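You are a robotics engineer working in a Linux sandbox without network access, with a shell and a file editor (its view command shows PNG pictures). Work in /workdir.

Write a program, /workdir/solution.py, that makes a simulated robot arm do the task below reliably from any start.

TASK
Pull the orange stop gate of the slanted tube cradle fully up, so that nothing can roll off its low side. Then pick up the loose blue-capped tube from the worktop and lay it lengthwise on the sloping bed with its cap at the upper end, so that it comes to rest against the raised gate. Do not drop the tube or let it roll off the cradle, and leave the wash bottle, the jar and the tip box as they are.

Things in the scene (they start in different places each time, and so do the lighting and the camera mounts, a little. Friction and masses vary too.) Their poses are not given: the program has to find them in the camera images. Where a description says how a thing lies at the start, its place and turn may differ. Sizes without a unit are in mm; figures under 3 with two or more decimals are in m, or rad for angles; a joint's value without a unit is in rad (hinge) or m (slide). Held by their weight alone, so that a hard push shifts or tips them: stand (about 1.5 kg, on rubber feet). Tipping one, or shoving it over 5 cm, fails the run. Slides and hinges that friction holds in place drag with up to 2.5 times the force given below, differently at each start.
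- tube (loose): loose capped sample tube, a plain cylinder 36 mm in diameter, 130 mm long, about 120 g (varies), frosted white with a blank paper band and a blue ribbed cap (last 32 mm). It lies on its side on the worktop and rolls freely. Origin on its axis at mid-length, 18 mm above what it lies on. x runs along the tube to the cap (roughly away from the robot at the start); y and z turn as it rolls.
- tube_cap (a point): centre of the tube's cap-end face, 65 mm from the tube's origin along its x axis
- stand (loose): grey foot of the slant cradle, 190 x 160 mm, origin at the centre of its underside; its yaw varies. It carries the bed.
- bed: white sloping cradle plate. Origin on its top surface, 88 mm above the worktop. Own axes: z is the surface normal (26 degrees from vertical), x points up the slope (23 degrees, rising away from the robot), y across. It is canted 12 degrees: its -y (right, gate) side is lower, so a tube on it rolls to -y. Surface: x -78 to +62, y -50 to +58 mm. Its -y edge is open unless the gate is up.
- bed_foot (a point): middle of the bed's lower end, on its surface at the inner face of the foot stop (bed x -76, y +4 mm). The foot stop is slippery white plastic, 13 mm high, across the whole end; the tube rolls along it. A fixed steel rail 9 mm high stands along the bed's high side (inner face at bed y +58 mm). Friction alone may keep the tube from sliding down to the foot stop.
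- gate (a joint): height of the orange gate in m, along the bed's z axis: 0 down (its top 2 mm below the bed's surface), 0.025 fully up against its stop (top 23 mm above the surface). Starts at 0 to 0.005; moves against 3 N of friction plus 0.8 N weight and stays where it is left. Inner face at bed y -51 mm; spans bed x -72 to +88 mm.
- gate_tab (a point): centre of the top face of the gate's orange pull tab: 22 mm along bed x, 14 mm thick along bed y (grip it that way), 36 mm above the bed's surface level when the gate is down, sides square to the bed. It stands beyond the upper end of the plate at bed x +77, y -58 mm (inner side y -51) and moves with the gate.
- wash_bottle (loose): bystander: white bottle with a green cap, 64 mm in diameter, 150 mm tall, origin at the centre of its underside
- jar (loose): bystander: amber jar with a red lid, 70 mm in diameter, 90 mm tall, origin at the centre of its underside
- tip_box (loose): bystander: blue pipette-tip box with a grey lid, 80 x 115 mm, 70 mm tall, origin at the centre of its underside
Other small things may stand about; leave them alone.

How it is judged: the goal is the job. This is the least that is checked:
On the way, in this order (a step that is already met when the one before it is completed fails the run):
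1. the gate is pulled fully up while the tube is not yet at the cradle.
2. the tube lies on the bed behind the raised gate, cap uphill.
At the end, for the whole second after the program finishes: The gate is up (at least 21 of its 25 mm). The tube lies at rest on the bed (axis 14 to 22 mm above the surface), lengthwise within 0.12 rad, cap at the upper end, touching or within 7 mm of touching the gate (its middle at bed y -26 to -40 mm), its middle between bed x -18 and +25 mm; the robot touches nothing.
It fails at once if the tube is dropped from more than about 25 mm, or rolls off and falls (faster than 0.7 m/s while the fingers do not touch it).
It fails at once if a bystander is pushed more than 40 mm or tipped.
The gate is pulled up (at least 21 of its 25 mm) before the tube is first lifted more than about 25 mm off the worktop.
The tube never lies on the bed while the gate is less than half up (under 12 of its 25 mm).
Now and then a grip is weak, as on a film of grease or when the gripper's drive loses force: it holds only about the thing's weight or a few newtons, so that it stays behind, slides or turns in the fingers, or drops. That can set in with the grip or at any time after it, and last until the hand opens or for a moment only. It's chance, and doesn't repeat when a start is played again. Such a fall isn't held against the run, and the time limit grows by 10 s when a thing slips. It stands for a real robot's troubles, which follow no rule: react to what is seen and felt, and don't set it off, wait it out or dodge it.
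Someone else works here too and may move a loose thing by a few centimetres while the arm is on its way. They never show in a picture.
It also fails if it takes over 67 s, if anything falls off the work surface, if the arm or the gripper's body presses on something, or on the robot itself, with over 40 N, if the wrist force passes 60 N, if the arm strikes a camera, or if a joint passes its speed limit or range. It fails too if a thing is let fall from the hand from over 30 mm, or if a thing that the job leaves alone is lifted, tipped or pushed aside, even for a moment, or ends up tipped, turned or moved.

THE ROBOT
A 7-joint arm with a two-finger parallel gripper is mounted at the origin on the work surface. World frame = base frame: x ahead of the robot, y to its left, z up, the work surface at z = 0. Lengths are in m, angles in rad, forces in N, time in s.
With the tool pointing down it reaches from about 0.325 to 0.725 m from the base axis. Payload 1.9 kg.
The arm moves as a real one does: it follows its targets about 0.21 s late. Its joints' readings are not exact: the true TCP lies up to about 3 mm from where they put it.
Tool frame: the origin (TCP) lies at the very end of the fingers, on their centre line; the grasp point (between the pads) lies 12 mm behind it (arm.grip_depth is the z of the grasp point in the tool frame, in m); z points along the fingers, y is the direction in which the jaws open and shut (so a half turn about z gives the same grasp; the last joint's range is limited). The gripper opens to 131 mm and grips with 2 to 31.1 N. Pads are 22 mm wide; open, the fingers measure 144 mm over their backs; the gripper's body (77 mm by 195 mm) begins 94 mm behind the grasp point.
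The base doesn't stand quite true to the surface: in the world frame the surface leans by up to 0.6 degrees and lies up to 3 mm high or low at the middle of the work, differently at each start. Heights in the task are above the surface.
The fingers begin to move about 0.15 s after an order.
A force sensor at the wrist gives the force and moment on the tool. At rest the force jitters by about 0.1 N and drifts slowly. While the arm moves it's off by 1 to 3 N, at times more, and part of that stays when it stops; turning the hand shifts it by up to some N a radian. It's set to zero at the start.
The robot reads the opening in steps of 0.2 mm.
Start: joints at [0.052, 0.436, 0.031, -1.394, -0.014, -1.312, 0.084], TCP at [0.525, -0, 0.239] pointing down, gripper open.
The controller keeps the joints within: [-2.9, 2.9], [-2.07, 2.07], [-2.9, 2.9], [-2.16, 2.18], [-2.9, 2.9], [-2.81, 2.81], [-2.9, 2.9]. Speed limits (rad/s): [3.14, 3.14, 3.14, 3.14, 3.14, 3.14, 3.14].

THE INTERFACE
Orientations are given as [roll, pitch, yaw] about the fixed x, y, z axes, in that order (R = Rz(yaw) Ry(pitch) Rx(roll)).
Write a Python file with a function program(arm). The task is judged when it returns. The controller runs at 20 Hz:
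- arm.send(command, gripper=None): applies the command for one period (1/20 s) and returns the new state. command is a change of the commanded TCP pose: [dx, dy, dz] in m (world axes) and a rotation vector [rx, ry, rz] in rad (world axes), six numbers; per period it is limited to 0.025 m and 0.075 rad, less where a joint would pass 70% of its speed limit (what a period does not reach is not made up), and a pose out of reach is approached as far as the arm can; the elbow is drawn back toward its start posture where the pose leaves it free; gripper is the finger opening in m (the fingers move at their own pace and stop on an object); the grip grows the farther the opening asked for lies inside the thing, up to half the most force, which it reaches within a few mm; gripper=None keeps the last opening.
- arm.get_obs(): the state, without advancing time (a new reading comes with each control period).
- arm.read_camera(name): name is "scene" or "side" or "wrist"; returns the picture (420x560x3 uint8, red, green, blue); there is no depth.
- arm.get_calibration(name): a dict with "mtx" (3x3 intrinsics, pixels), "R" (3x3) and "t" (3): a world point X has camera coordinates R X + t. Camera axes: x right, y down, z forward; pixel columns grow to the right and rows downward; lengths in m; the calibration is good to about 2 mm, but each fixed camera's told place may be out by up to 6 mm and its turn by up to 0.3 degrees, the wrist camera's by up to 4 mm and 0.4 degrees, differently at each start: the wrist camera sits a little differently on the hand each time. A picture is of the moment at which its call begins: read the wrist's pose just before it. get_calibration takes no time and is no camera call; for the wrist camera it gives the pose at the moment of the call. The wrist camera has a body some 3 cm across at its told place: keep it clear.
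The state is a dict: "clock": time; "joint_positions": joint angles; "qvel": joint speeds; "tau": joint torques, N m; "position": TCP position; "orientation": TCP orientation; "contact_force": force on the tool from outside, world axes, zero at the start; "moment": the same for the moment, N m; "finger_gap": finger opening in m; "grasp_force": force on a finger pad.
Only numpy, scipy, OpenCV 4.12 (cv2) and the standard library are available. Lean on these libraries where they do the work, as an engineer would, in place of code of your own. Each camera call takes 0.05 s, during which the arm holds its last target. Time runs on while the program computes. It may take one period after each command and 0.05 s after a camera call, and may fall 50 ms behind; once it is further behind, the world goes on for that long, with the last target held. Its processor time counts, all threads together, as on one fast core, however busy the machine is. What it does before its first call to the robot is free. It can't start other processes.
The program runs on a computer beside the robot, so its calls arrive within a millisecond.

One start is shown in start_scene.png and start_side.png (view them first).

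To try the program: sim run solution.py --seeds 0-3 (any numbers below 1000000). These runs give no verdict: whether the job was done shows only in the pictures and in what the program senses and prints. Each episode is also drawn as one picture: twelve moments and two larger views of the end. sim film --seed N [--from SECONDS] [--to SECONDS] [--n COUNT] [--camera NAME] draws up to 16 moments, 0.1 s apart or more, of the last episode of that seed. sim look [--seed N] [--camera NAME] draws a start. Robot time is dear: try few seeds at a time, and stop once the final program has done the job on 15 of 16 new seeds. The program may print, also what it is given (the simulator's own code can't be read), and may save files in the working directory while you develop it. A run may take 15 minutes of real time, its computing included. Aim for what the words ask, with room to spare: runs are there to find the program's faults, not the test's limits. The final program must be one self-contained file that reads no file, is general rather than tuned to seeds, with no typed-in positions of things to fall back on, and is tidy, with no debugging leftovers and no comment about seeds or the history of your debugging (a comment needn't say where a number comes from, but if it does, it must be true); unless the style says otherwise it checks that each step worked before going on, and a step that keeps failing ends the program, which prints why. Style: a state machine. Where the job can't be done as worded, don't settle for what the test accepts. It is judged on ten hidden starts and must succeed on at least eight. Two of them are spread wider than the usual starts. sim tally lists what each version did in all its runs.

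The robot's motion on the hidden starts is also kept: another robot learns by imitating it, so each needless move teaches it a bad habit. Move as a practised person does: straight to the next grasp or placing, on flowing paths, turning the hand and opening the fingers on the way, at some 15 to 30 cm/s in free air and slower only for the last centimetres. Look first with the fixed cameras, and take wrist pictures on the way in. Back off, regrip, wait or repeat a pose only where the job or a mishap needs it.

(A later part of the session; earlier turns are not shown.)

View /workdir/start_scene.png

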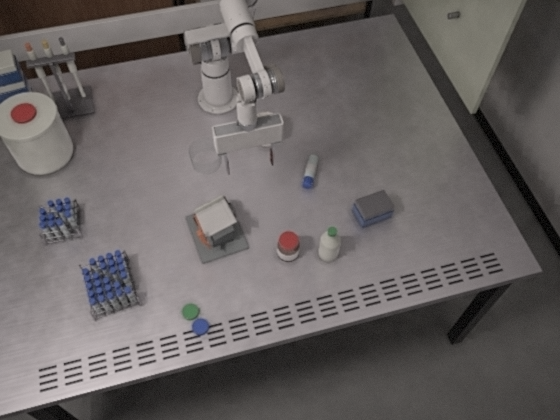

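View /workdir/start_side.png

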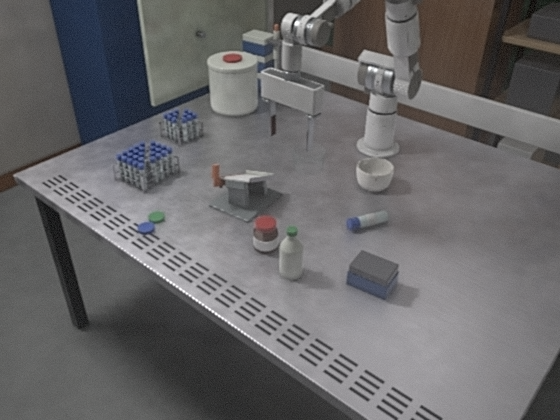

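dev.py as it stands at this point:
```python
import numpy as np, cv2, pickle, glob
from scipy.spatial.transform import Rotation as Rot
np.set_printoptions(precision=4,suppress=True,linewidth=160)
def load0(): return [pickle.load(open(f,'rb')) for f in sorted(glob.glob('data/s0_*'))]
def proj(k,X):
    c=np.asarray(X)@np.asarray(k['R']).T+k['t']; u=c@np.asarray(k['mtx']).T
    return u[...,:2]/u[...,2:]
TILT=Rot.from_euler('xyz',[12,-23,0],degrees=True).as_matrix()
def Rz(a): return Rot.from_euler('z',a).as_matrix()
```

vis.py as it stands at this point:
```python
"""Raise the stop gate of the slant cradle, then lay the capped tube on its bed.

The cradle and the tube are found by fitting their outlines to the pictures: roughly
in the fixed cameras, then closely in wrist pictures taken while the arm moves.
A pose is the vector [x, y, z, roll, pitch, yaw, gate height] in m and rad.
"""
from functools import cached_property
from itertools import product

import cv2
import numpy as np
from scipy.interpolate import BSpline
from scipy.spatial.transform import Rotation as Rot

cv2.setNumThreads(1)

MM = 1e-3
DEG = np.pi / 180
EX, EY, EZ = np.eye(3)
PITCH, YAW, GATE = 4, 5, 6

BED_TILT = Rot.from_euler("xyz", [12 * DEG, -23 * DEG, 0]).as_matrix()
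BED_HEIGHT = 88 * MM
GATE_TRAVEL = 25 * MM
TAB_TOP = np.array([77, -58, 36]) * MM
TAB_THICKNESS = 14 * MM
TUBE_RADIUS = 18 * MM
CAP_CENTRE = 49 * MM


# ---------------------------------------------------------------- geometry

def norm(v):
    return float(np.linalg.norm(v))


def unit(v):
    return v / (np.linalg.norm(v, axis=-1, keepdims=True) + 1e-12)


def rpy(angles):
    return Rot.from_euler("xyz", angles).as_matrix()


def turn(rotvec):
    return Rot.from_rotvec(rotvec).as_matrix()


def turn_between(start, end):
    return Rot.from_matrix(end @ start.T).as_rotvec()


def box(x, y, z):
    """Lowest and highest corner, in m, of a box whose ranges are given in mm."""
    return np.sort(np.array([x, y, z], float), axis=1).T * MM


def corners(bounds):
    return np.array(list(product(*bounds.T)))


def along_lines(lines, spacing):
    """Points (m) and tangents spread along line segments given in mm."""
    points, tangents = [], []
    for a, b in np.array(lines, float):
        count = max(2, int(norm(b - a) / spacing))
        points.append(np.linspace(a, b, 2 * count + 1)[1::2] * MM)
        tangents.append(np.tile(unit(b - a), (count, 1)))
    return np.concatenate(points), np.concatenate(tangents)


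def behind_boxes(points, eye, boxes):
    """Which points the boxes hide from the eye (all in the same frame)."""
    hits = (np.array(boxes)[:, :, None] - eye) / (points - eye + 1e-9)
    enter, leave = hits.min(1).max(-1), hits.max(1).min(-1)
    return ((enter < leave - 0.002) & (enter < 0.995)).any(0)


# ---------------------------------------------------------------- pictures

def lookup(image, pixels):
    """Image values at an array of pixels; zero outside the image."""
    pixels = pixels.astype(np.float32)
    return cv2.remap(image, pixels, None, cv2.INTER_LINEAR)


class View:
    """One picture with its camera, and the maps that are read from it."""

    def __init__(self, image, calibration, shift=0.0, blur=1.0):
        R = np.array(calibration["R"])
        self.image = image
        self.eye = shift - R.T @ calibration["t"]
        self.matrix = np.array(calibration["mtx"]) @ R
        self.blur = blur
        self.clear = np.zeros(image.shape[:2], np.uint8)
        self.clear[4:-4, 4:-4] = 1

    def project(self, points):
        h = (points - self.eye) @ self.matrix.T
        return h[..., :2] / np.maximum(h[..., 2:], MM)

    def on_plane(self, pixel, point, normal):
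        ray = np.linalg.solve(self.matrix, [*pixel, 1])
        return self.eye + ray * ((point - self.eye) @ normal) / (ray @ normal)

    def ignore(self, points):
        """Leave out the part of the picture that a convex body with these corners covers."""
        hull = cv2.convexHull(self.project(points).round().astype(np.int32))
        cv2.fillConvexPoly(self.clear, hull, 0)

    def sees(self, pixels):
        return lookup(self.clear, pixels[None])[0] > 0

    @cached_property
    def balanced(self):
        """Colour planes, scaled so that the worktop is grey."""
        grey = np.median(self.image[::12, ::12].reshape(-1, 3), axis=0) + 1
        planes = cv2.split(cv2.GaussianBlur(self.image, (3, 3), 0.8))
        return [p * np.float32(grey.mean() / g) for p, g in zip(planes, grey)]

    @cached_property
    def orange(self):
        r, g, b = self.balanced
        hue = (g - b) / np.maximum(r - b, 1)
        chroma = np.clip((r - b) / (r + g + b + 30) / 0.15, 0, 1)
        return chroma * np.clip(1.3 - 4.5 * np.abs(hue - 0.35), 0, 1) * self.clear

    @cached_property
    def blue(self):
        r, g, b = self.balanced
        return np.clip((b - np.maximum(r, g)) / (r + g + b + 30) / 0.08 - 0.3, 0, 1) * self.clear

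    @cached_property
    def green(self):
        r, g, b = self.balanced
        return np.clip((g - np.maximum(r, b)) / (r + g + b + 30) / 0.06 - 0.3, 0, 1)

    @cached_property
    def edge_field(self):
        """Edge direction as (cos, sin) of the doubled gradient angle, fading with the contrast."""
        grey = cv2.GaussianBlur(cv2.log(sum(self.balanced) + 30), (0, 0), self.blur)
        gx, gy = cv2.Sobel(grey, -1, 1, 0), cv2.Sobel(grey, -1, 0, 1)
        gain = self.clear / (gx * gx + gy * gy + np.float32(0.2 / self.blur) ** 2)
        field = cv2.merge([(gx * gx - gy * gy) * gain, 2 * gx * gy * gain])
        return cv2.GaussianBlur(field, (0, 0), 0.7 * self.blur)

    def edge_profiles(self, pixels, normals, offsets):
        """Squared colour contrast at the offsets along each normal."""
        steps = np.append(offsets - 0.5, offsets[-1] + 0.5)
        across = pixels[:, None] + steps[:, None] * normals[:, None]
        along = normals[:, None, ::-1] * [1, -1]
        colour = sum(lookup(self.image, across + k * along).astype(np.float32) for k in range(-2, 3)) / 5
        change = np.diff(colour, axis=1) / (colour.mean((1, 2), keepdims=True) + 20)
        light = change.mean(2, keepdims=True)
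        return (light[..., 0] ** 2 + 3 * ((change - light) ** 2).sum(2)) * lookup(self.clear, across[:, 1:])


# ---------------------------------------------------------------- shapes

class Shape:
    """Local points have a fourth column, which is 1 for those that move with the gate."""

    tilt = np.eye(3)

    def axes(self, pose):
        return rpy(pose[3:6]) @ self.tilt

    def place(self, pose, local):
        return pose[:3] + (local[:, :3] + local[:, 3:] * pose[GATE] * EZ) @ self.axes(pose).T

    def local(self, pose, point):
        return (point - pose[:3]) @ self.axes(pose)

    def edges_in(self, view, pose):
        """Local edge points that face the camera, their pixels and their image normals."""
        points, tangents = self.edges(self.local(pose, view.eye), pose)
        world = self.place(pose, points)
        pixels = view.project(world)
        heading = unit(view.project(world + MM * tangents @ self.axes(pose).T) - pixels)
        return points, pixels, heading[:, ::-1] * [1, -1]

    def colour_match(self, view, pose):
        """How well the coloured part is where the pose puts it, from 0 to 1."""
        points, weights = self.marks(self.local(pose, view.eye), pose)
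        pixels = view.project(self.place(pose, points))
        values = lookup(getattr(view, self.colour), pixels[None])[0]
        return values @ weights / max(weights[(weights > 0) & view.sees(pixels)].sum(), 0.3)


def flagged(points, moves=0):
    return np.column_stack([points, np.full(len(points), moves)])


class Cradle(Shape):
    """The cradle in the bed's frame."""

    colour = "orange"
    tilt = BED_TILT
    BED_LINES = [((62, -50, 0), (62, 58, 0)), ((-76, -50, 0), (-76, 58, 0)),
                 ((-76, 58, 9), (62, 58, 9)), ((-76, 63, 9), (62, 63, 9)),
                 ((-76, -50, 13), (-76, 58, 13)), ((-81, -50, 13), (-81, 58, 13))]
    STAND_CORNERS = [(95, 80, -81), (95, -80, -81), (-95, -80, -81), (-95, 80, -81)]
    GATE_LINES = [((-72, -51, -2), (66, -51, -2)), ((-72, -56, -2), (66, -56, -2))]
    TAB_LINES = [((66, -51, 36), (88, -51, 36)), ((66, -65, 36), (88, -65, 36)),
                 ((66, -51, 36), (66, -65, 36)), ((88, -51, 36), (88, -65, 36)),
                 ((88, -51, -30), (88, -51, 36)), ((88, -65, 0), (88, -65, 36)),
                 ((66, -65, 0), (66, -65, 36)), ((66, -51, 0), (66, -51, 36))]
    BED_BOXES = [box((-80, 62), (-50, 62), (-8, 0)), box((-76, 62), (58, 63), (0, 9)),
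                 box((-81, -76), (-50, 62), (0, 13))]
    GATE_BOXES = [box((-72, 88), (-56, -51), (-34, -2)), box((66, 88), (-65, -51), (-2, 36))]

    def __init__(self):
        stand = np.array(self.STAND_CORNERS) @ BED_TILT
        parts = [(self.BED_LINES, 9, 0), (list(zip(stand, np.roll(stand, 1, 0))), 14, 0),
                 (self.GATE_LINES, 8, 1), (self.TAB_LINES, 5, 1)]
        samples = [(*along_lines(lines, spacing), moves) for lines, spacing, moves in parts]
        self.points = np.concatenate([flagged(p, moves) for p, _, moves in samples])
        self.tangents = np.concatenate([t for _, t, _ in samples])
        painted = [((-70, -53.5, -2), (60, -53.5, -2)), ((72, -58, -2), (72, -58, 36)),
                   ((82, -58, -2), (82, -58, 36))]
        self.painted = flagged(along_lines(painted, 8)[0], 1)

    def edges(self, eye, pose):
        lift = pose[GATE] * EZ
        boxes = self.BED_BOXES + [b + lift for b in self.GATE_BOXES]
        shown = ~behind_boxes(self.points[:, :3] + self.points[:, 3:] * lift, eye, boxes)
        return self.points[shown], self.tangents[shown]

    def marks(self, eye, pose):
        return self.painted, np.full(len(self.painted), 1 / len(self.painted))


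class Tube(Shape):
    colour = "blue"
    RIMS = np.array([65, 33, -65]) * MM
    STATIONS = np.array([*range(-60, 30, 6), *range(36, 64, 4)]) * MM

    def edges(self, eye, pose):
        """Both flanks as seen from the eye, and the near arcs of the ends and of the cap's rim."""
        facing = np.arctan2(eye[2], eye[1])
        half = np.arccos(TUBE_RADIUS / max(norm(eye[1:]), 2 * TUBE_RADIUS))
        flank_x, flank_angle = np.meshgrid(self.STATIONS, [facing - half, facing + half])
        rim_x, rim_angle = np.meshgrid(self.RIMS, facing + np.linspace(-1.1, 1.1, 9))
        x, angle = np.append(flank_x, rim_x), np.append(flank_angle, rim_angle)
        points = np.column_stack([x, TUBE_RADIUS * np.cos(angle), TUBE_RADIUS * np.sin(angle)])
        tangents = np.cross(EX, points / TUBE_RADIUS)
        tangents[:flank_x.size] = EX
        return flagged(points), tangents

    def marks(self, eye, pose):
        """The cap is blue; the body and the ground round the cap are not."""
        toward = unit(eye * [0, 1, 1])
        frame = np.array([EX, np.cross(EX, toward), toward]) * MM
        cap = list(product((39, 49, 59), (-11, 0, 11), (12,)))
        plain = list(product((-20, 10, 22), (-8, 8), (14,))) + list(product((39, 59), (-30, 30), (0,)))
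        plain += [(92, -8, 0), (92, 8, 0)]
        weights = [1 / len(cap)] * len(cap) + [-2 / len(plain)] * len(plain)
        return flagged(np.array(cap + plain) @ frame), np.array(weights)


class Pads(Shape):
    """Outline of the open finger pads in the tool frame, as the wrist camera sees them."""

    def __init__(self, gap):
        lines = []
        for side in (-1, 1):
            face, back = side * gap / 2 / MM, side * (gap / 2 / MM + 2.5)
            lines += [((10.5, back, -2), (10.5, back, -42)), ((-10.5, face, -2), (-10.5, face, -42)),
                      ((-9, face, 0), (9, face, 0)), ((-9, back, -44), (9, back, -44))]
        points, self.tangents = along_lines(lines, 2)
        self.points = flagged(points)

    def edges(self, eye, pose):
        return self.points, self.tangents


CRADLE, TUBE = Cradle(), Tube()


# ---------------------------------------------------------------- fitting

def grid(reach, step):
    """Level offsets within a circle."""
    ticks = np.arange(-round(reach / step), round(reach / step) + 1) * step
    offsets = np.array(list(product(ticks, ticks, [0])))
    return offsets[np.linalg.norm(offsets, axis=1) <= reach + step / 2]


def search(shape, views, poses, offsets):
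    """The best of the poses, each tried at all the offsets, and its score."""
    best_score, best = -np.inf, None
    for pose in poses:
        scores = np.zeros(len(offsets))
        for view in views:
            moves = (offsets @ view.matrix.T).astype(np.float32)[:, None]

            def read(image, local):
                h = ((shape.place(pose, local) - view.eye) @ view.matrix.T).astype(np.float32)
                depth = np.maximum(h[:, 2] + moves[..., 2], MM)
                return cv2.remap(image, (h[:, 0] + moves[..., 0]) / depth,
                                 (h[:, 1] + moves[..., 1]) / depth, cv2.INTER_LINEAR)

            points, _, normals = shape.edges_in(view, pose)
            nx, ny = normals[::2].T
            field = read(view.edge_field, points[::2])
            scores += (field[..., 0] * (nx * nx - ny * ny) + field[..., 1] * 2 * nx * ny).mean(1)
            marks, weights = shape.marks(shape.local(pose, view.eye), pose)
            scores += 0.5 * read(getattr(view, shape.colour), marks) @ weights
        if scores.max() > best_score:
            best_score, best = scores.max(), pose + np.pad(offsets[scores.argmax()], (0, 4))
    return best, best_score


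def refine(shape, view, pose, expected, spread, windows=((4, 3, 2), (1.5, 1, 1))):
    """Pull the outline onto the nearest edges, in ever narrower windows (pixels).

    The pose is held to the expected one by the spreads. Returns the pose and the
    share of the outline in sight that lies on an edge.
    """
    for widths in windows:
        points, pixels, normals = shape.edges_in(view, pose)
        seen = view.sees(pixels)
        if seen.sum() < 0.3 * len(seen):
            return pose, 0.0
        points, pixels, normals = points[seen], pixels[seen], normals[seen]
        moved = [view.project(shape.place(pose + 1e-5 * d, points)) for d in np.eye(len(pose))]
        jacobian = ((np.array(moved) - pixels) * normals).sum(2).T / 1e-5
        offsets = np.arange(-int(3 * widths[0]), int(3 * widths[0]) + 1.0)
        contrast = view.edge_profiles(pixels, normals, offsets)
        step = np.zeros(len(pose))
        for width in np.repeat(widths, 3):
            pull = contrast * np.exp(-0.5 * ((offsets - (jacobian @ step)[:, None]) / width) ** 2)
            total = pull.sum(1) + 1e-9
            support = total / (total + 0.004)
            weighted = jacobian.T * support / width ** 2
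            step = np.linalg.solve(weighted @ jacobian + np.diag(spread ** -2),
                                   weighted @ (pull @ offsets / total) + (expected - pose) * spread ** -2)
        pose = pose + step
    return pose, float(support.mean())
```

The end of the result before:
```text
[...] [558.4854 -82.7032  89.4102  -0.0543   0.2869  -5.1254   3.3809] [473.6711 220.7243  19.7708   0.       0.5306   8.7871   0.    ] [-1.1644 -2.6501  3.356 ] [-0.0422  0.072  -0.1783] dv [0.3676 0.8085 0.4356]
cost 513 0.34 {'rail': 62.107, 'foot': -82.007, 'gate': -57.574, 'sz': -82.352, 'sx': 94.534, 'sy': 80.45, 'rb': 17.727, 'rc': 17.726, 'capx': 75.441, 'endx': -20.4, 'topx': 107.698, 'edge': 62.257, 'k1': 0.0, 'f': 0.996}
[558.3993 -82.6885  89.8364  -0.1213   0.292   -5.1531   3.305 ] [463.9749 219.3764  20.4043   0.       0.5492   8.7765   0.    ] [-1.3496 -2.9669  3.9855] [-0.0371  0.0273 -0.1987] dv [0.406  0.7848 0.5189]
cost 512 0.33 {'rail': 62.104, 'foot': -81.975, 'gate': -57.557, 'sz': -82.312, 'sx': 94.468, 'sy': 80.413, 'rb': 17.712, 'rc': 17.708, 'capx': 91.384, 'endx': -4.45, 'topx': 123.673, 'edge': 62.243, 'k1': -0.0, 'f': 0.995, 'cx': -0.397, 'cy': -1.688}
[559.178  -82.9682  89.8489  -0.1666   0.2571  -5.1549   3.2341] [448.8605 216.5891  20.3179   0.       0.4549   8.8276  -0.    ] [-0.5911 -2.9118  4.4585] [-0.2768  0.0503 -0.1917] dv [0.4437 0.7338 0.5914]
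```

```bash
cd /workdir; cat > solution.py <<'E'
"""Raise the stop gate of the slant cradle, then lay the capped tube on its bed.

The cradle and the tube are found by fitting their outlines to the pictures: roughly
in the fixed cameras, then closely in wrist pictures taken while the arm moves.
A thing's pose is the vector [x, y, z, roll, pitch, yaw, gate height] in m and rad;
a hand pose is the pair (position, axes). The job itself is the state machine in Job.
"""
from collections import Counter
from copy import copy
from functools import cached_property
from itertools import product

import cv2
import numpy as np
from scipy.interpolate import BSpline
from scipy.spatial.transform import Rotation as Rot

cv2.setNumThreads(1)

MM = 1e-3
DEG = np.pi / 180
EX, EY, EZ = np.eye(3)
PITCH, YAW, GATE = 4, 5, 6
HAND_DOWN = np.diag([1.0, -1.0, -1.0])

# The things
BED_TILT = Rot.from_euler("xyz", [12 * DEG, -23 * DEG, 0]).as_matrix()
BED_HEIGHT = 88 * MM
GATE_TRAVEL = 25 * MM
TAB_TOP = np.array([77, -58, 36]) * MM
TAB_THICKNESS = 14 * MM
TUBE_RADIUS = 18 * MM
BOTTLE_CAP_HEIGHT = 142 * MM

# Grips
TAB_OPENING = 38 * MM
TAB_DEPTH = 23 * MM         # of the fingertips below the tab's top
TUBE_OPENING = 64 * MM
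TUBE_DEPTH = 11 * MM        # of the fingertips past the tube's axis
SQUEEZE = 9 * MM            # asked for inside a thing, for the full grip force
FIRM_GRIP = 8.0
LAY_POINT = np.array([-3, -20, 18]) * MM    # on the bed; leaves a finger's room at the gate
RELEASE_OPENING = 41 * MM

# Motion
PERIOD = 0.05
CRUISE_SPEED = 0.27
ACCELERATION = 0.7
TURN_SPEED = 0.9
BUMP_FORCE = 14.0
MAX_TRIES = 4


# ---------------------------------------------------------------- geometry

def norm(v):
    return float(np.linalg.norm(v))


def unit(v):
    return v / (np.linalg.norm(v, axis=-1, keepdims=True) + 1e-12)


def limited(v, length):
    return v * min(1.0, length / (norm(v) + 1e-12))


def across(v, axis):
    return v - (v @ axis) * axis


def ease(s):
    s = np.clip(s, 0, 1)
    return s * s * (3 - 2 * s)


def rpy(angles):
    return Rot.from_euler("xyz", angles).as_matrix()


def turn(rotvec):
    return Rot.from_rotvec(rotvec).as_matrix()


def turn_between(start, end):
    return Rot.from_matrix(end @ start.T).as_rotvec()


def box(x, y, z):
    """Lowest and highest corner, in m, of a box whose ranges are given in mm."""
    return np.sort(np.array([x, y, z], float), axis=1).T * MM


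def corners(bounds):
    return np.array(list(product(*bounds.T)))


def along_lines(lines, spacing):
    """Points (m) and tangents spread along line segments given in mm."""
    points, tangents = [], []
    for a, b in np.array(lines, float):
        count = max(2, int(norm(b - a) / spacing))
        points.append(np.linspace(a, b, 2 * count + 1)[1::2] * MM)
        tangents.append(np.tile(unit(b - a), (count, 1)))
    return np.concatenate(points), np.concatenate(tangents)


def behind_boxes(points, eye, boxes):
    """Which points the boxes hide from the eye (all in the same frame)."""
    hits = (np.array(boxes)[:, :, None] - eye) / (points - eye + 1e-9)
    enter, leave = hits.min(1).max(-1), hits.max(1).min(-1)
    return ((enter < leave - 0.002) & (enter < 0.995)).any(0)


def distance_to_boxes(points, boxes):
    return min(np.linalg.norm(points - np.clip(points, *b), axis=1).min() for b in boxes)


def grid(reach, step):
    """Level offsets within a circle."""
    ticks = np.arange(-round(reach / step), round(reach / step) + 1) * step
    offsets = np.array(list(product(ticks, ticks, [0])))
    return offsets[np.linalg.norm(offsets, axis=1) <= reach + step / 2]


def varied(pose, index, degrees):
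    """Copies of the pose with one of its angles changed."""
    return [pose + np.eye(len(pose))[index] * d * DEG for d in degrees]


def spread(xyz, angles, gate=0.01):
    """Covariance of a pose from its standard deviations in mm and degrees."""
    return np.diag(np.r_[np.multiply(xyz, MM), np.multiply(angles, DEG), gate * MM] ** 2)


# ---------------------------------------------------------------- pictures

def lookup(image, pixels):
    """Image values at an array of pixels; zero outside the image."""
    return cv2.remap(image, pixels.astype(np.float32), None, cv2.INTER_LINEAR)


class View:
    """One picture with its camera, and the maps that are read from it."""

    def __init__(self, image, calibration, shift=0.0, blur=1.0):
        R = np.array(calibration["R"])
        self.image = image
        self.eye = shift - R.T @ calibration["t"]
        self.matrix = np.array(calibration["mtx"]) @ R
        self.blur = blur
        self.clear = np.zeros(image.shape[:2], np.uint8)
        self.clear[4:-4, 4:-4] = 1

    def in_frame(self, origin, axes):
        view = copy(self)
        view.eye, view.matrix = (self.eye - origin) @ axes, self.matrix @ axes
        return view

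    def project(self, points):
        h = (points - self.eye) @ self.matrix.T
        return h[..., :2] / np.maximum(h[..., 2:], MM)

    def ignore(self, points):
        """Leave out the part of the picture that a convex body with these corners covers."""
        hull = cv2.convexHull(self.project(points).round().astype(np.int32))
        cv2.fillConvexPoly(self.clear, hull, 0)

    def sees(self, pixels):
        return lookup(self.clear, pixels[None])[0] > 0

    @cached_property
    def balanced(self):
        """Colour planes, scaled so that the worktop is grey."""
        grey = np.median(self.image[::12, ::12].reshape(-1, 3), axis=0) + 1
        planes = cv2.split(cv2.GaussianBlur(self.image, (3, 3), 0.8))
        return [p * np.float32(grey.mean() / g) for p, g in zip(planes, grey)]

    @cached_property
    def orange(self):
        r, g, b = self.balanced
        hue = (g - b) / np.maximum(r - b, 1)
        chroma = np.clip((r - b) / (r + g + b + 30) / 0.15, 0, 1)
        return chroma * np.clip(1.3 - 4.5 * np.abs(hue - 0.35), 0, 1) * self.clear

    @cached_property
    def blue(self):
        r, g, b = self.balanced
        return np.clip((b - np.maximum(r, g)) / (r + g + b + 30) / 0.08 - 0.3, 0, 1) * self.clear

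    @cached_property
    def green(self):
        r, g, b = self.balanced
        return np.clip((g - np.maximum(r, b)) / (r + g + b + 30) / 0.06 - 0.3, 0, 1)

    @cached_property
    def edge_field(self):
        """Edge direction as (cos, sin) of the doubled gradient angle, fading with the contrast."""
        grey = cv2.GaussianBlur(cv2.log(sum(self.balanced) + 30), (0, 0), self.blur)
        gx, gy = cv2.Sobel(grey, -1, 1, 0), cv2.Sobel(grey, -1, 0, 1)
        gain = self.clear / (gx * gx + gy * gy + np.float32(0.2 / self.blur) ** 2)
        field = cv2.merge([(gx * gx - gy * gy) * gain, 2 * gx * gy * gain])
        return cv2.GaussianBlur(field, (0, 0), 0.7 * self.blur)

    def edge_profiles(self, pixels, normals, offsets):
        """Squared colour contrast at the offsets along each normal."""
        steps = np.append(offsets - 0.5, offsets[-1] + 0.5)
        line = pixels[:, None] + steps[:, None] * normals[:, None]
        beside = normals[:, None, ::-1] * [1, -1]
        colour = np.mean([lookup(self.image, line + k * beside) for k in range(-2, 3)], axis=0)
        change = np.diff(colour, axis=1) / (colour.mean((1, 2), keepdims=True) + 20)
        light = change.mean(2, keepdims=True)
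        contrast = light[..., 0] ** 2 + 3 * ((change - light) ** 2).sum(2)
        return contrast * lookup(self.clear, line[:, 1:])


# ---------------------------------------------------------------- shapes

def flagged(points, moves=0):
    return np.column_stack([points, np.full(len(points), moves)])


class Shape:
    """An outline. Its local points have a fourth column: 1 for those that move with the gate."""

    tilt = np.eye(3)

    def axes(self, pose):
        return rpy(pose[3:6]) @ self.tilt

    def place(self, pose, local):
        return pose[:3] + (local[:, :3] + local[:, 3:] * pose[GATE] * EZ) @ self.axes(pose).T

    def local(self, pose, point):
        return (point - pose[:3]) @ self.axes(pose)

    def edges_in(self, view, pose):
        """Local edge points that face the camera, their pixels and their image normals."""
        points, tangents = self.edges(self.local(pose, view.eye), pose)
        world = self.place(pose, points)
        pixels = view.project(world)
        heading = unit(view.project(world + MM * tangents @ self.axes(pose).T) - pixels)
        return points, pixels, heading[:, ::-1] * [1, -1]

    def colour_match(self, view, pose):
        """How well the coloured part is where the pose puts it; 1 at best."""
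        points, weights = self.marks(self.local(pose, view.eye))
        pixels = view.project(self.place(pose, points))
        values = lookup(getattr(view, self.colour), pixels[None])[0]
        return values @ weights / max(weights[(weights > 0) & view.sees(pixels)].sum(), 0.3)


class Cradle(Shape):
    """The cradle, in the bed's frame."""

    colour = "orange"
    colour_centre = TAB_TOP - 22 * MM * EZ
    tilt = BED_TILT
    BED_LINES = [((62, -50, 0), (62, 58, 0)), ((-76, -50, 0), (-76, 58, 0)),
                 ((-76, 58, 9), (62, 58, 9)), ((-76, 62, 9), (62, 62, 9)),
                 ((-76, -50, 13), (-76, 58, 13)), ((-82, -50, 13), (-82, 58, 13))]
    STAND_CORNERS = [(95, 80, -82), (95, -80, -82), (-95, -80, -82), (-95, 80, -82)]
    GATE_LINES = [((-72, -51, -2), (66, -51, -2)), ((-72, -57, -2), (66, -57, -2))]
    TAB_LINES = [((66, -51, 36), (88, -51, 36)), ((66, -65, 36), (88, -65, 36)),
                 ((66, -51, 36), (66, -65, 36)), ((88, -51, 36), (88, -65, 36)),
                 ((88, -51, -30), (88, -51, 36)), ((88, -65, 0), (88, -65, 36)),
                 ((66, -65, 0), (66, -65, 36)), ((66, -51, 0), (66, -51, 36))]
    ORANGE_LINES = [((-70, -54, -2), (60, -54, -2)), ((72, -58, -2), (72, -58, 36)),
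                    ((82, -58, -2), (82, -58, 36))]
    BED_BOXES = [box((-80, 62), (-50, 62), (-8, 0)), box((-76, 62), (58, 62), (0, 9)),
                 box((-82, -76), (-50, 62), (0, 13))]
    GATE_BOXES = [box((-72, 88), (-57, -51), (-34, -2)), box((66, 88), (-65, -51), (-2, 36))]

    def __init__(self):
        stand = np.array(self.STAND_CORNERS) @ BED_TILT
        parts = [(self.BED_LINES, 9, 0), (list(zip(stand, np.roll(stand, 1, 0))), 14, 0),
                 (self.GATE_LINES, 8, 1), (self.TAB_LINES, 5, 1)]
        samples = [(*along_lines(lines, spacing), moves) for lines, spacing, moves in parts]
        self.points = np.concatenate([flagged(p, moves) for p, _, moves in samples])
        self.tangents = np.concatenate([t for _, t, _ in samples])
        self.painted = flagged(along_lines(self.ORANGE_LINES, 8)[0], 1)

    def edges(self, eye, pose):
        lift = pose[GATE] * EZ
        boxes = self.BED_BOXES + [b + lift for b in self.GATE_BOXES]
        shown = ~behind_boxes(self.points[:, :3] + self.points[:, 3:] * lift, eye, boxes)
        return self.points[shown], self.tangents[shown]

    def marks(self, eye):
        return self.painted, np.full(len(self.painted), 1 / len(self.painted))


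class Tube(Shape):
    colour = "blue"
    colour_centre = 49 * MM * EX
    BOUNDS = box((-65, 65), (-18, 18), (-18, 18))
    RIMS = np.array([64.3, 32.3, -63.7]) * MM
    STATIONS = np.r_[-60:30:6, 36:64:4] * MM
    BLUE = list(product((39, 49, 59), (-11, 0, 11), (12,)))
    NOT_BLUE = [*product((-20, 10, 22), (-8, 8), (14,)), *product((39, 59), (-30, 30), (0,)),
                (92, -8, 0), (92, 8, 0)]

    def edges(self, eye, pose):
        """Both flanks as seen from the eye, and the near arcs of the ends and the cap's rim."""
        facing = np.arctan2(eye[2], eye[1])
        half = np.arccos(TUBE_RADIUS / max(norm(eye[1:]), 2 * TUBE_RADIUS))
        flank_x, flank_angle = np.meshgrid(self.STATIONS, [facing - half, facing + half])
        rim_x, rim_angle = np.meshgrid(self.RIMS, facing + np.linspace(-1.1, 1.1, 9))
        x, angle = np.append(flank_x, rim_x), np.append(flank_angle, rim_angle)
        outward = np.column_stack([0 * x, np.cos(angle), np.sin(angle)])
        tangents = np.cross(EX, outward)
        tangents[:flank_x.size] = EX
        return flagged(np.outer(x, EX) + 17.75 * MM * outward), tangents

    def marks(self, eye):
        """The cap is blue; the body and the ground round the cap are not."""
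        toward = unit(across(eye, EX))
        frame = np.array([EX, np.cross(EX, toward), toward]) * MM
        counts = [len(self.BLUE), len(self.NOT_BLUE)]
        weights = np.repeat(np.divide([1, -2], counts), counts)
        return flagged(np.array(self.BLUE + self.NOT_BLUE) @ frame), weights


class Pads(Shape):
    """Outline of the wide open finger pads in the tool frame, as the wrist camera sees them."""

    def __init__(self, gap):
        lines = []
        for side in (-1, 1):
            face, back = side * gap / 2 / MM, side * (gap / 2 / MM + 1.5)
            lines += [((10.4, back, -4), (10.4, back, -62)), ((-10.4, face, -4), (-10.4, face, -62)),
                      ((-8, face, -2), (8, face, -2)), ((-8, back, -65.5), (8, back, -65.5))]
        points, self.tangents = along_lines(lines, 2)
        self.points = flagged(points)

    def edges(self, eye, pose):
        return self.points, self.tangents


CRADLE, TUBE = Cradle(), Tube()


# ---------------------------------------------------------------- fitting

def search(shape, views, poses, offsets):
    """The best of the poses, each tried at all the offsets, and its score."""
    def read(view, image, pose, local):
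        h = ((shape.place(pose, local) - view.eye) @ view.matrix.T).astype(np.float32)
        moves = (offsets @ view.matrix.T).astype(np.float32)
        u, v, depth = (h[:, i] + moves[:, i, None] for i in range(3))
        depth = np.maximum(depth, MM)
        return cv2.remap(image, u / depth, v / depth, cv2.INTER_LINEAR)

    best, best_score = None, -np.inf
    for pose in poses:
        scores = np.zeros(len(offsets))
        for view in views:
            points, _, normals = shape.edges_in(view, pose)
            nx, ny = normals[::2].T
            field = read(view, view.edge_field, pose, points[::2])
            scores += (field[..., 0] * (nx * nx - ny * ny) + field[..., 1] * 2 * nx * ny).mean(1)
            marks, weights = shape.marks(shape.local(pose, view.eye))
            scores += 0.5 * read(view, getattr(view, shape.colour), pose, marks) @ weights
        if scores.max() > best_score:
            best, best_score = pose + np.pad(offsets[scores.argmax()], (0, 4)), scores.max()
    return best, best_score


def refine(shape, view, pose, covariance, rounds=((4, 3, 2), (1.5, 1, 1))):
    """Pull the outline onto the nearest edges, in ever narrower windows (pixels).

    Returns the pose, its covariance, and the share of the outline in sight that lies on an edge.
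    """
    expected, prior = pose, np.linalg.inv(covariance)
    for widths in rounds:
        points, pixels, normals = shape.edges_in(view, pose)
        seen = view.sees(pixels)
        if seen.sum() < 0.3 * len(seen):
            return expected, covariance, 0.0
        points, pixels, normals = points[seen], pixels[seen], normals[seen]
        nudged = [view.project(shape.place(pose + 1e-5 * d, points)) for d in np.eye(len(pose))]
        jacobian = ((np.array(nudged) - pixels) * normals).sum(2).T / 1e-5
        offsets = np.arange(-1.0, 6 * widths[0]) - 3 * widths[0] + 1
        contrast = view.edge_profiles(pixels, normals, offsets)
        step = np.zeros(len(pose))
        for width in np.repeat(widths, 3):
            pull = contrast * np.exp(-0.5 * ((offsets - (jacobian @ step)[:, None]) / width) ** 2)
            total = pull.sum(1) + 1e-9
            weighted = jacobian.T * total / (total + 0.004) / (1 + width ** 2)
            information = weighted @ jacobian + prior
            step = np.linalg.solve(information, weighted @ (pull @ offsets / total)
                                   + prior @ (expected - pose))
        pose = pose + step
    return pose, np.linalg.inv(information), float(np.mean(total / (contrast.sum(1) + 0.004)))


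def coloured_spots(views, colour, height, count):
    """Places at this height where the cameras agree on seeing the colour, best first."""
    x, y = np.mgrid[0.15:0.9:0.005, -0.6:0.6:0.005]
    places = np.dstack([x, y, np.full_like(x, height)])
    votes = 1.0
    for view in views:
        image = getattr(view, colour)
        blobs = cv2.GaussianBlur(image, (0, 0), 2) - cv2.blur(image, (31, 31))
        votes = votes * (np.maximum(lookup(blobs, view.project(places)), 0) + 0.03)
    peaks = (votes == cv2.dilate(votes, np.ones((11, 11)))) & (votes > max(0.15 * votes.max(), 0.003))
    return places[peaks][np.argsort(-votes[peaks])[:count]]


def locate(shape, views, level_pose, yaws):
    """Find a thing anywhere on the worktop; the first two views are the fixed cameras'."""
    turned = varied(level_pose, YAW, yaws)
    centres = [shape.place(pose, flagged([shape.colour_centre]))[0] for pose in turned]
    best, best_score = None, 0.0
    for spot in coloured_spots(views[:2], shape.colour, centres[0][2], 4):
        poses = [pose + np.pad(spot - centre, (0, 4)) for pose, centre in zip(turned, centres)]
        pose, score = search(shape, views, poses, grid(16 * MM, 4 * MM))
        if score > best_score:
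            best, best_score = pose, score
    if best is None:
        return None, 0.0
    return search(shape, views, varied(best, YAW, range(-6, 7, 3)), grid(6 * MM, 2 * MM))


class Track:
    """The running estimate of a thing's pose, kept up from wrist pictures."""

    DRIFT = spread([0.7] * 3, [0.1, 0.1, 0.2], 0.2)
    GOOD_FIT = 0.4

    def __init__(self, shape, pose, doubt, angle=YAW, turns=(-10, -5, 0, 5, 10),
                 offsets=grid(56 * MM, 4 * MM)):
        self.shape, self.pose = shape, pose
        self.doubt = self.covariance = doubt
        self.angle, self.turns, self.offsets = angle, turns, offsets
        self.fit = 0.0
        self.misses = np.inf        # pictures since it was last seen

    def fitted(self, view, pose, covariance):
        pose, covariance, fit = refine(self.shape, view, pose, covariance)
        return pose, covariance, fit if self.shape.colour_match(view, pose) > 0.5 else 0.0

    def update(self, view):
        """Follow the thing, or search the surroundings if it isn't where it was."""
        pose, covariance, fit = self.fitted(view, self.pose, self.covariance + self.DRIFT)
        if self.misses or fit < max(self.fit - 0.05, self.GOOD_FIT):
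            guess, _ = search(self.shape, [view], varied(self.pose, self.angle, self.turns), self.offsets)
            fresh = self.fitted(view, guess, self.doubt)
            if fresh[2] > fit + 0.04:
                pose, covariance, fit = fresh
        if fit < self.GOOD_FIT:
            self.misses += 1
            return False
        self.pose, self.covariance, self.fit, self.misses = pose, covariance, fit, 0
        return True


CRADLE_DOUBT = spread([10, 10, 3], [0.4, 0.4, 5], 2)
LYING_DOUBT = spread([10, 10, 3], [0.01, 0.4, 8])
HELD_DOUBT = spread([8, 1, 4], [0.01, 5, 0.4])


# ---------------------------------------------------------------- the arm

class Mishap(Exception):
    """A step did not work: why, and the state that deals with it."""

    def __init__(self, why, next_state=None):
        super().__init__(why)
        self.next_state = next_state


class Route:
    """A rounded, timed path: out along the fingers, across, and in along the fingers."""

    def __init__(self, start, goal, rise, entry, end_speed):
        self.start, self.rise, self.entry = start, rise, entry
        self.basis = BSpline(np.r_[0, 0, np.linspace(0, 1, 5), 1, 1], np.eye(6), 2)
        self.u = np.linspace(0, 1, 240)
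        points = self.basis(self.u) @ self.controls(goal)
        steps = np.linalg.norm(np.diff(points, axis=0), axis=1) + 1e-9
        done = np.r_[0, np.cumsum(steps)]
        self.left = done[-1] - done
        turning = (0.4 * min(rise, 0.06), done[-1] - 0.55 * entry)
        self.turned = ease((done - turning[0]) / max(turning[1] - turning[0], MM))

        angle = norm(turn_between(start[1], goal[1]))
        bend = np.linalg.norm(np.gradient(unit(np.diff(points, axis=0)), axis=0), axis=1) / steps
        speed = np.minimum.reduce([
            np.full_like(steps, CRUISE_SPEED), end_speed + 3.0 * self.left[1:],
            TURN_SPEED * steps / (angle * np.diff(self.turned) + 1e-9),
            np.maximum(np.sqrt(1.5 * ACCELERATION / (bend + 1e-6)), 0.05)])
        middle = done[1:] - steps / 2
        reachable = speed ** 2 + 2 * ACCELERATION * np.abs(middle[:, None] - middle)
        speed = np.sqrt(np.minimum(reachable.min(1), 2 * ACCELERATION * middle))
        self.times = np.r_[0, np.cumsum(steps / speed)]
        self.duration = self.times[-1]

    def controls(self, goal):
        out, back = -self.start[1][:, 2] * self.rise, -goal[1][:, 2] * self.entry
        return np.array([self.start[0], self.start[0] + out / 2, self.start[0] + out,
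                         goal[0] + back, goal[0] + back / 2, goal[0]])

    def distance_left(self, time):
        return np.interp(time, self.times, self.left)

    def pose(self, time, goal):
        position = self.basis(np.interp(time, self.times, self.u)) @ self.controls(goal)
        share = np.interp(time, self.times, self.turned)
        return position, turn(share * turn_between(self.start[1], goal[1])) @ self.start[1]


class Hand:
    """The arm's commanded pose, its senses and its basic moves."""

    def __init__(self, arm):
        self.arm = arm
        self.state = arm.get_obs()
        self.target = self.pose
        self.camera_shift = np.zeros(3)

    @property
    def pose(self):
        return np.array(self.state["position"]), rpy(self.state["orientation"])

    @property
    def gap(self):
        return self.state["finger_gap"]

    @property
    def force(self):
        return np.array(self.state["contact_force"])

    def fixed_view(self, name):
        return View(self.arm.read_camera(name), self.arm.get_calibration(name))

    def wrist_view(self, mask_fingers=True):
        """A wrist picture, and the hand's pose when it was taken."""
        self.state = self.arm.get_obs()
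        position, axes = self.pose
        calibration = self.arm.get_calibration("wrist")
        view = View(self.arm.read_camera("wrist"), calibration, axes @ self.camera_shift, blur=2.0)
        if mask_fingers:
            self.mask_fingers(view.in_frame(position, axes))
        return view, (position, axes)

    def mask_fingers(self, tool_view):
        face = self.gap / 2 / MM
        for side in (-1, 1):
            tip = box((-12, 12), (side * (face - 1), side * (face + 7.5)), (0, 1))
            root = box((-13, 13), (side * (face - 1), side * (face + 13)), (-105, -104))
            tool_view.ignore(np.vstack([corners(tip), corners(root)]))
        tool_view.clear[-22:] = 0

    def calibrate_camera(self):
        """Correct the wrist camera's place from where it shows the pads; returns that picture."""
        view, pose = self.wrist_view(mask_fingers=False)
        tool_view = view.in_frame(*pose)
        tool_view.image = np.log(view.image + np.float32(12)) * 60 - 140
        offset, _, _ = refine(Pads(self.gap), tool_view, np.zeros(7), spread([3] * 3, [0.01] * 3),
                              rounds=((8, 6, 4), (3, 2), (2, 1), (1, 1)))
        self.camera_shift = -offset[:3]
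        view.eye = view.eye + pose[1] @ self.camera_shift
        self.mask_fingers(view.in_frame(*pose))
        return view

    def step(self, pose=None, opening=None):
        """One control period toward the pose."""
        position, axes = pose or self.target
        shift = limited(position - self.target[0], 0.022)
        spin = limited(turn_between(self.target[1], axes), 0.07)
        self.target = self.target[0] + shift, turn(spin) @ self.target[1]
        self.state = self.arm.send(np.r_[shift, spin], opening)

    def halt(self, periods=4):
        """Stop where the arm is, not where its lagging target has got to."""
        pose = self.pose
        for _ in range(periods):
            self.step(pose)

    def travel(self, goal, rise, entry, clear, watch, opening=None, end_speed=0.025, check=None):
        """Move to goal(), which watch() keeps up to date from wrist pictures on the way.

        Within `clear` of the goal the fingers are beside things, so if the goal jumps
        there the hand backs out before it moves over.
        """
        aim = goal()
        route = Route(self.target, aim, rise, entry, end_speed)
        time, pace, rest_force = 0.0, 1.0, self.force
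        for tick in range(int(route.duration / PERIOD) + 100):
            wanted = goal()
            shift, spin = wanted[0] - aim[0], turn_between(aim[1], wanted[1])
            miss = norm(shift) + 0.04 * norm(spin)
            room = route.distance_left(time) - clear
            if room < 0 and miss > 8 * MM:
                pace += 0.6 * (-1 - pace)
            else:
                pace += 0.5 * ((miss < 8 * MM + 0.5 * max(room - 10 * MM, 0)) - pace)
                aim = aim[0] + limited(0.35 * shift, 8 * MM), turn(limited(0.35 * spin, 0.03)) @ aim[1]

            # A picture holds the target for a period, so that target is set half a period ahead.
            picture = tick % 4 == 3
            time = max(time + pace * PERIOD, 0.0)
            self.step(route.pose(time + picture * pace * PERIOD / 2, aim), opening)
            if norm(self.force - rest_force) > BUMP_FORCE:
                self.halt()
                raise Mishap("the hand bumped into something")
            if check and check():
                return
            if time >= route.duration:
                return
            if picture:
                watch()
                time += pace * PERIOD
        raise Mishap("the goal does not keep still")

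    def settle(self, goal, tolerance):
        """Wait for the arm to arrive, and trim away what its servos leave over."""
        for tick in range(20):
            error = goal[0] - self.pose[0]
            if norm(error) < tolerance:
                return
            self.step((self.target[0] + 0.25 * error, goal[1]) if tick >= 6 else goal)
        raise Mishap("the hand does not reach its goal")

    def slide(self, offset, speed, opening=None):
        """A short straight move."""
        position, axes = self.target
        count = int(1.5 * norm(offset) / speed / PERIOD) + 1
        for i in range(1, count + 1):
            self.step((position + ease(i / count) * offset, axes), opening)

    def open(self, opening, enough):
        for _ in range(30):
            self.step(opening=opening)
            if self.gap > enough:
                return
        raise Mishap("the fingers do not open")

    def grip(self, width):
        """Close on a thing, giving way sideways so as not to shove it. Returns if it is held."""
        rest_force, firm = self.force, 0
        for _ in range(24):
            position, axes = self.target
            push = (self.force - rest_force) @ axes[:, 1]
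            give = np.clip((push - np.clip(push, -2, 2)) * 0.06, -0.5, 0.5) * MM
            self.step((position + give * axes[:, 1], axes), width - SQUEEZE)
            firm += self.holds(width) and self.state["grasp_force"] > FIRM_GRIP
            if firm == 2:
                return True
            if self.gap < width - 6 * MM:
                break
        return False

    def holds(self, width):
        return abs(self.gap - width) < 4 * MM


# ---------------------------------------------------------------- the job

class Job:
    """The state machine: each state is a method that returns the next one, or raises a Mishap."""

    HAND_BOXES = [box((-39, 39), (-98, 98), (-200, -106)), box((60, 100), (-42, -2), (-200, -158)),
                  box((-12, 12), (-40, 40), (-106, -10))]

    def __init__(self, arm):
        self.hand = Hand(arm)
        self.cradle = self.tube = self.held = None
        self.bottle = np.empty((0, 3))
        self.tube_grasp = None

    def run(self):
        state, tries = self.look, Counter()
        while state:
            try:
                state = state()
            except Mishap as mishap:
                name = state.__name__
                tries[name] += 1
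                if tries[name] == MAX_TRIES:
                    print(f"Giving up after {MAX_TRIES} tries at {name}: {mishap}.")
                    return
                print(f"{name}: {mishap}; trying again.")
                state = mishap.next_state or state
        print("Done: the tube lies against the raised gate.")

    # -- states

    def look(self):
        views = [self.hand.fixed_view("scene"), self.hand.fixed_view("side"),
                 self.hand.calibrate_camera()]
        cradle, score = locate(CRADLE, views, np.array([0, 0, BED_HEIGHT, 0, 0, 0, 2.5 * MM]),
                               range(-66, 67, 6))
        if score < 0.5:
            raise Mishap("the cradle is not to be seen")
        tube, score = locate(TUBE, views, np.array([0, 0, TUBE_RADIUS, 0, 0, 0, 0]), range(-96, 97, 12))
        if score < 0.5:
            raise Mishap("the tube is not to be seen")
        self.cradle, self.tube = Track(CRADLE, cradle, CRADLE_DOUBT), Track(TUBE, tube, LYING_DOUBT)
        return self.reach_tab

    def reach_tab(self):
        self.hand.travel(self.tab_grasp, 0.0, 70 * MM, TAB_DEPTH + 8 * MM, self.watch_cradle, TAB_OPENING)
        if self.cradle.misses > 2:
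            raise Mishap("the cradle is lost from sight")
        self.hand.settle(self.tab_grasp(), 2.5 * MM)
        return self.pull_gate

    def pull_gate(self):
        hand = self.hand
        if not hand.grip(TAB_THICKNESS):
            hand.open(TAB_OPENING, TAB_THICKNESS + 8 * MM)
            raise Mishap("no firm grip on the tab", self.reach_tab)
        up = CRADLE.axes(self.cradle.pose)[:, 2]
        stroke = GATE_TRAVEL - self.cradle.pose[GATE]
        hand.slide((stroke - 2 * MM) * up, 0.05)
        for _ in range(16):
            hand.slide(0.35 * MM * up, 0.05)
        for _ in range(6):
            hand.step()
        self.cradle.pose[GATE] = GATE_TRAVEL
        self.cradle.covariance = self.cradle.covariance + spread([0] * 3, [0] * 3, 5)
        self.watch_cradle()
        hand.open(TUBE_OPENING, TAB_THICKNESS + 3 * MM)
        return self.reach_tube

    def reach_tube(self):
        def watch():
            view, _ = self.hand.wrist_view()
            self.tube.update(view)
            self.cradle.update(view)
        self.hand.travel(self.tube_grasp_pose, 60 * MM, 90 * MM, 40 * MM, watch, TUBE_OPENING)
        if self.tube.misses > 2:
            raise Mishap("the tube is lost from sight")
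        self.hand.settle(self.tube_grasp_pose(), 3 * MM)
        return self.grip_tube

    def grip_tube(self):
        if not self.hand.grip(2 * TUBE_RADIUS):
            raise Mishap("no firm grip on the tube")
        self.held = Track(TUBE, np.array([0, 0, -TUBE_DEPTH, 0, 0, 0, 0]), HELD_DOUBT, PITCH,
                          range(-30, 31, 10), grid(24 * MM, 3 * MM)[:, [0, 2, 1]])
        return self.carry_tube

    def carry_tube(self):
        hand = self.hand
        rise = self.lay_pose()[0][2] + 70 * MM - hand.target[0][2]
        hand.travel(self.lay_pose, rise, 75 * MM, 30 * MM, self.watch_carry, end_speed=0.015)
        hand.settle(self.lay_pose(), 1.0 * MM)
        for _ in range(6):
            hand.step()
        self.watch_carry()
        return self.release_tube

    def release_tube(self):
        hand = self.hand
        hand.open(RELEASE_OPENING, RELEASE_OPENING - 2 * MM)
        hand.slide(-70 * MM * hand.target[1][:, 2], 0.12)
        for _ in range(6):
            hand.step()
        self.watch_cradle()
        return None

    # -- goals

    def tab_grasp(self):
        pose = self.cradle.pose
        position = CRADLE.place(pose, flagged([TAB_TOP - TAB_DEPTH * EZ], 1))[0]
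        return position, CRADLE.axes(pose) @ HAND_DOWN

    def tube_grasp_pose(self):
        axes = TUBE.axes(self.tube.pose) @ HAND_DOWN
        return self.tube.pose[:3] + TUBE_DEPTH * axes[:, 2], axes

    def lay_pose(self):
        bed = CRADLE.axes(self.cradle.pose)
        axes = bed @ HAND_DOWN @ turn(-self.held.pose[PITCH] * EY)
        return self.cradle.pose[:3] + bed @ LAY_POINT - axes @ self.held.pose[:3], axes

    # -- watching

    def watch_cradle(self):
        return self.cradle.update(self.hand.wrist_view()[0])

    def watch_carry(self):
        view, pose = self.hand.wrist_view()
        tool_view = view.in_frame(*pose)
        self.held.update(tool_view)
        tool_view.ignore(TUBE.place(self.held.pose, flagged(corners(TUBE.BOUNDS))))
        self.cradle.update(view)


def program(arm):
    Job(arm).run()
E
cat > t8.py <<'E'
from dev import load0
import pickle,time
from solution import *
np.set_printoptions(precision=1,suppress=True,linewidth=170)
U=np.array([1e3]*3+[1/DEG]*3+[1e3])
class Fake:
    def __init__(s,d): s.d=d
    def get_obs(s): return s.d['obs']
    def get_calibration(s,n): return s.d[n][0]
    def read_camera(s,n): return s.d[n][1]
for i,d in enumerate(load0()):
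    t=time.process_time();h=Hand(Fake(d));V=[h.fixed_view('scene'),h.fixed_view('side'),h.calibrate_camera()]
    c,sc=locate(CRADLE,V,np.array([0,0,BED_HEIGHT,0,0,0,2.5*MM]),range(-66,67,6))
    u,su=locate(TUBE,V,np.array([0,0,TUBE_RADIUS,0,0,0,0]),range(-96,97,12))
    b=coloured_spots(V[:2],'green',BOTTLE_CAP_HEIGHT,3)
    t=time.process_time()-t
    tc,tt=Track(CRADLE,c,CRADLE_DOUBT),Track(TUBE,u,LYING_DOUBT);tc.update(V[2]);tt.update(V[2])
    print(i,h.camera_shift*1e3,'cradle',(c*U)[[0,1,5]],round(sc,2),(tc.pose-c)*U,round(tc.fit,2),'\n    tube',(u*U)[[0,1,5]],round(su,2),(tt.pose-u)*U,round(tt.fit,2),'bottle',b[:,:2].ravel()*1e3,round(norm(b[0,:2]-u[:2]),3),round(norm(b[0,:2]-c[:2]),3),round(norm(u[:2]-c[:2]),3),'t',round(t,2))
E
python3 t8.py
```

```text
0 [ 0.6 -2.5  1.4] cradle [ 495.6 -129.6  -18. ] 2.27 [ 0.5 -0.7  1.6  0.2 -0.1 -0.9 -1.7] 0.47 
    tube [585. 241.   3.] 2.62 [-0.7  1.3  1.4  0.  -0.  -1.4  0. ] 0.65 bottle [745. 230.] 0.16 0.438 0.381 t 0.18
1 [-0.1  1.4  1.1] cradle [612.8 -47.   18. ] 2.3 [-8.   1.7  1.6  0.  -0.   0.2  2.9] 0.49 
    tube [512.1 172.2 -15. ] 3.14 [-2.  -0.4 -1.3  0.  -0.1 -2.1  0. ] 0.58 bottle [775.  75.] 0.28 0.203 0.241 t 0.18
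2 [-1.7 -1.4  2. ] cradle [ 485.9 -151.     3. ] 2.18 [0. 0. 0. 0. 0. 0. 0.] 0.0 
    tube [391.2 227.1  21. ] 2.62 [-2.1 -2.2 -1.5  0.  -0.   3.1  0. ] 0.68 bottle [665. 450.] 0.353 0.627 0.39 t 0.18
3 [ 1.5 -1.8  0.3] cradle [ 480.7 -245.1  -15. ] 1.35 [0. 0. 0. 0. 0. 0. 0.] 0.0 
    tube [531.4 185.8 -36. ] 2.32 [-6.5 -5.  -3.3  0.  -0.1  4.7  0. ] 0.58 bottle [755. 260.] 0.236 0.575 0.434 t 0.17
4 [-4.1 -2.2 -1.1] cradle [ 630.4 -159.3   -9. ] 1.88 [-5.3 -0.1 -2.6 -0.1  0.   0.6 -0.9] 0.48 
    tube [592.2 253.4 -54. ] 3.06 [ 0.4  2.  -2.8  0.  -0.2  0.6  0. ] 0.63 bottle [620. 450.] 0.199 0.609 0.415 t 0.18
5 [-2.5 -1.2 -4.2] cradle [ 535.6 -158.6  -15. ] 1.94 [-1.   4.4  3.4  0.1 -0.1 -1.2 -0.8] 0.42 
    tube [496.4 326.2  36. ] 1.73 [0. 0. 0. 0. 0. 0. 0.] 0.0 bottle [770. 245.] 0.285 0.467 0.486 t 0.21
6 [-1.5 -2.5  3.3] cradle [561.4 -83.3  -6. ] 2.76 [-2.8  0.1  2.4  0.1  0.3  1.   0.9] 0.43 
    tube [508.1 226.8   9. ] 2.52 [-2.5 -0.7  0.3  0.  -0.  -0.6  0. ] 0.62 bottle [775.   0.] 0.35 0.229 0.315 t 0.17
7 [-1.4 -0.4  1.6] cradle [ 585.7 -121.1   -9. ] 2.34 [-0.1 -1.2  0.5  0.  -0.3 -1.7 -2.4] 0.47 
    tube [536.2 210.6  42. ] 2.76 [-1.9  0.2 -1.7 -0.  -0.  -1.4  0. ] 0.5 bottle [725.  35.] 0.258 0.209 0.335 t 0.17
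8 [-0.5  0.3  1.8] cradle [ 594.9 -178.3   12. ] 1.74 [-3.4 -0.1  1.  -0.1 -0.2 -0.1 -1. ] 0.44 
    tube [ 866.2 -266.9   24. ] 1.09 [0. 0. 0. 0. 0. 0. 0.] 0.0 bottle [ 700.  275.  895. -270.] 0.567 0.465 0.285 t 0.11
9 [-1.6 -2.9  1.7] cradle [ 503.9 -208.3   12. ] 1.65 [0. 0. 0. 0. 0. 0. 0.] 0.0 
    tube [ 855.1 -231.8   -9. ] 0.82 [0. 0. 0. 0. 0. 0. 0.] 0.0 bottle [790.  80.] 0.319 0.406 0.352 t 0.18
10 [ 0.7  1.2 -1.5] cradle [ 527.7 -269.1  -15. ] 1.57 [0. 0. 0. 0. 0. 0. 0.] 0.0 
    tube [ 859.1 -223.8  -18. ] 1.01 [0. 0. 0. 0. 0. 0. 0.] 0.0 bottle [ 895. -260.  625.  435.] 0.051 0.367 0.334 t 0.16
11 [ 1.5 -2.3 -0.3] cradle [ 600.6 -235.6  -18. ] 1.48 [0. 0. 0. 0. 0. 0. 0.] 0.0 
    tube [542.1  59.8  15. ] 2.56 [ 0.5  3.8 -4.4  0.  -0.1 -3.5  0. ] 0.46 bottle [ 890. -270.  750.  215.] 0.479 0.291 0.301 t 0.18
```

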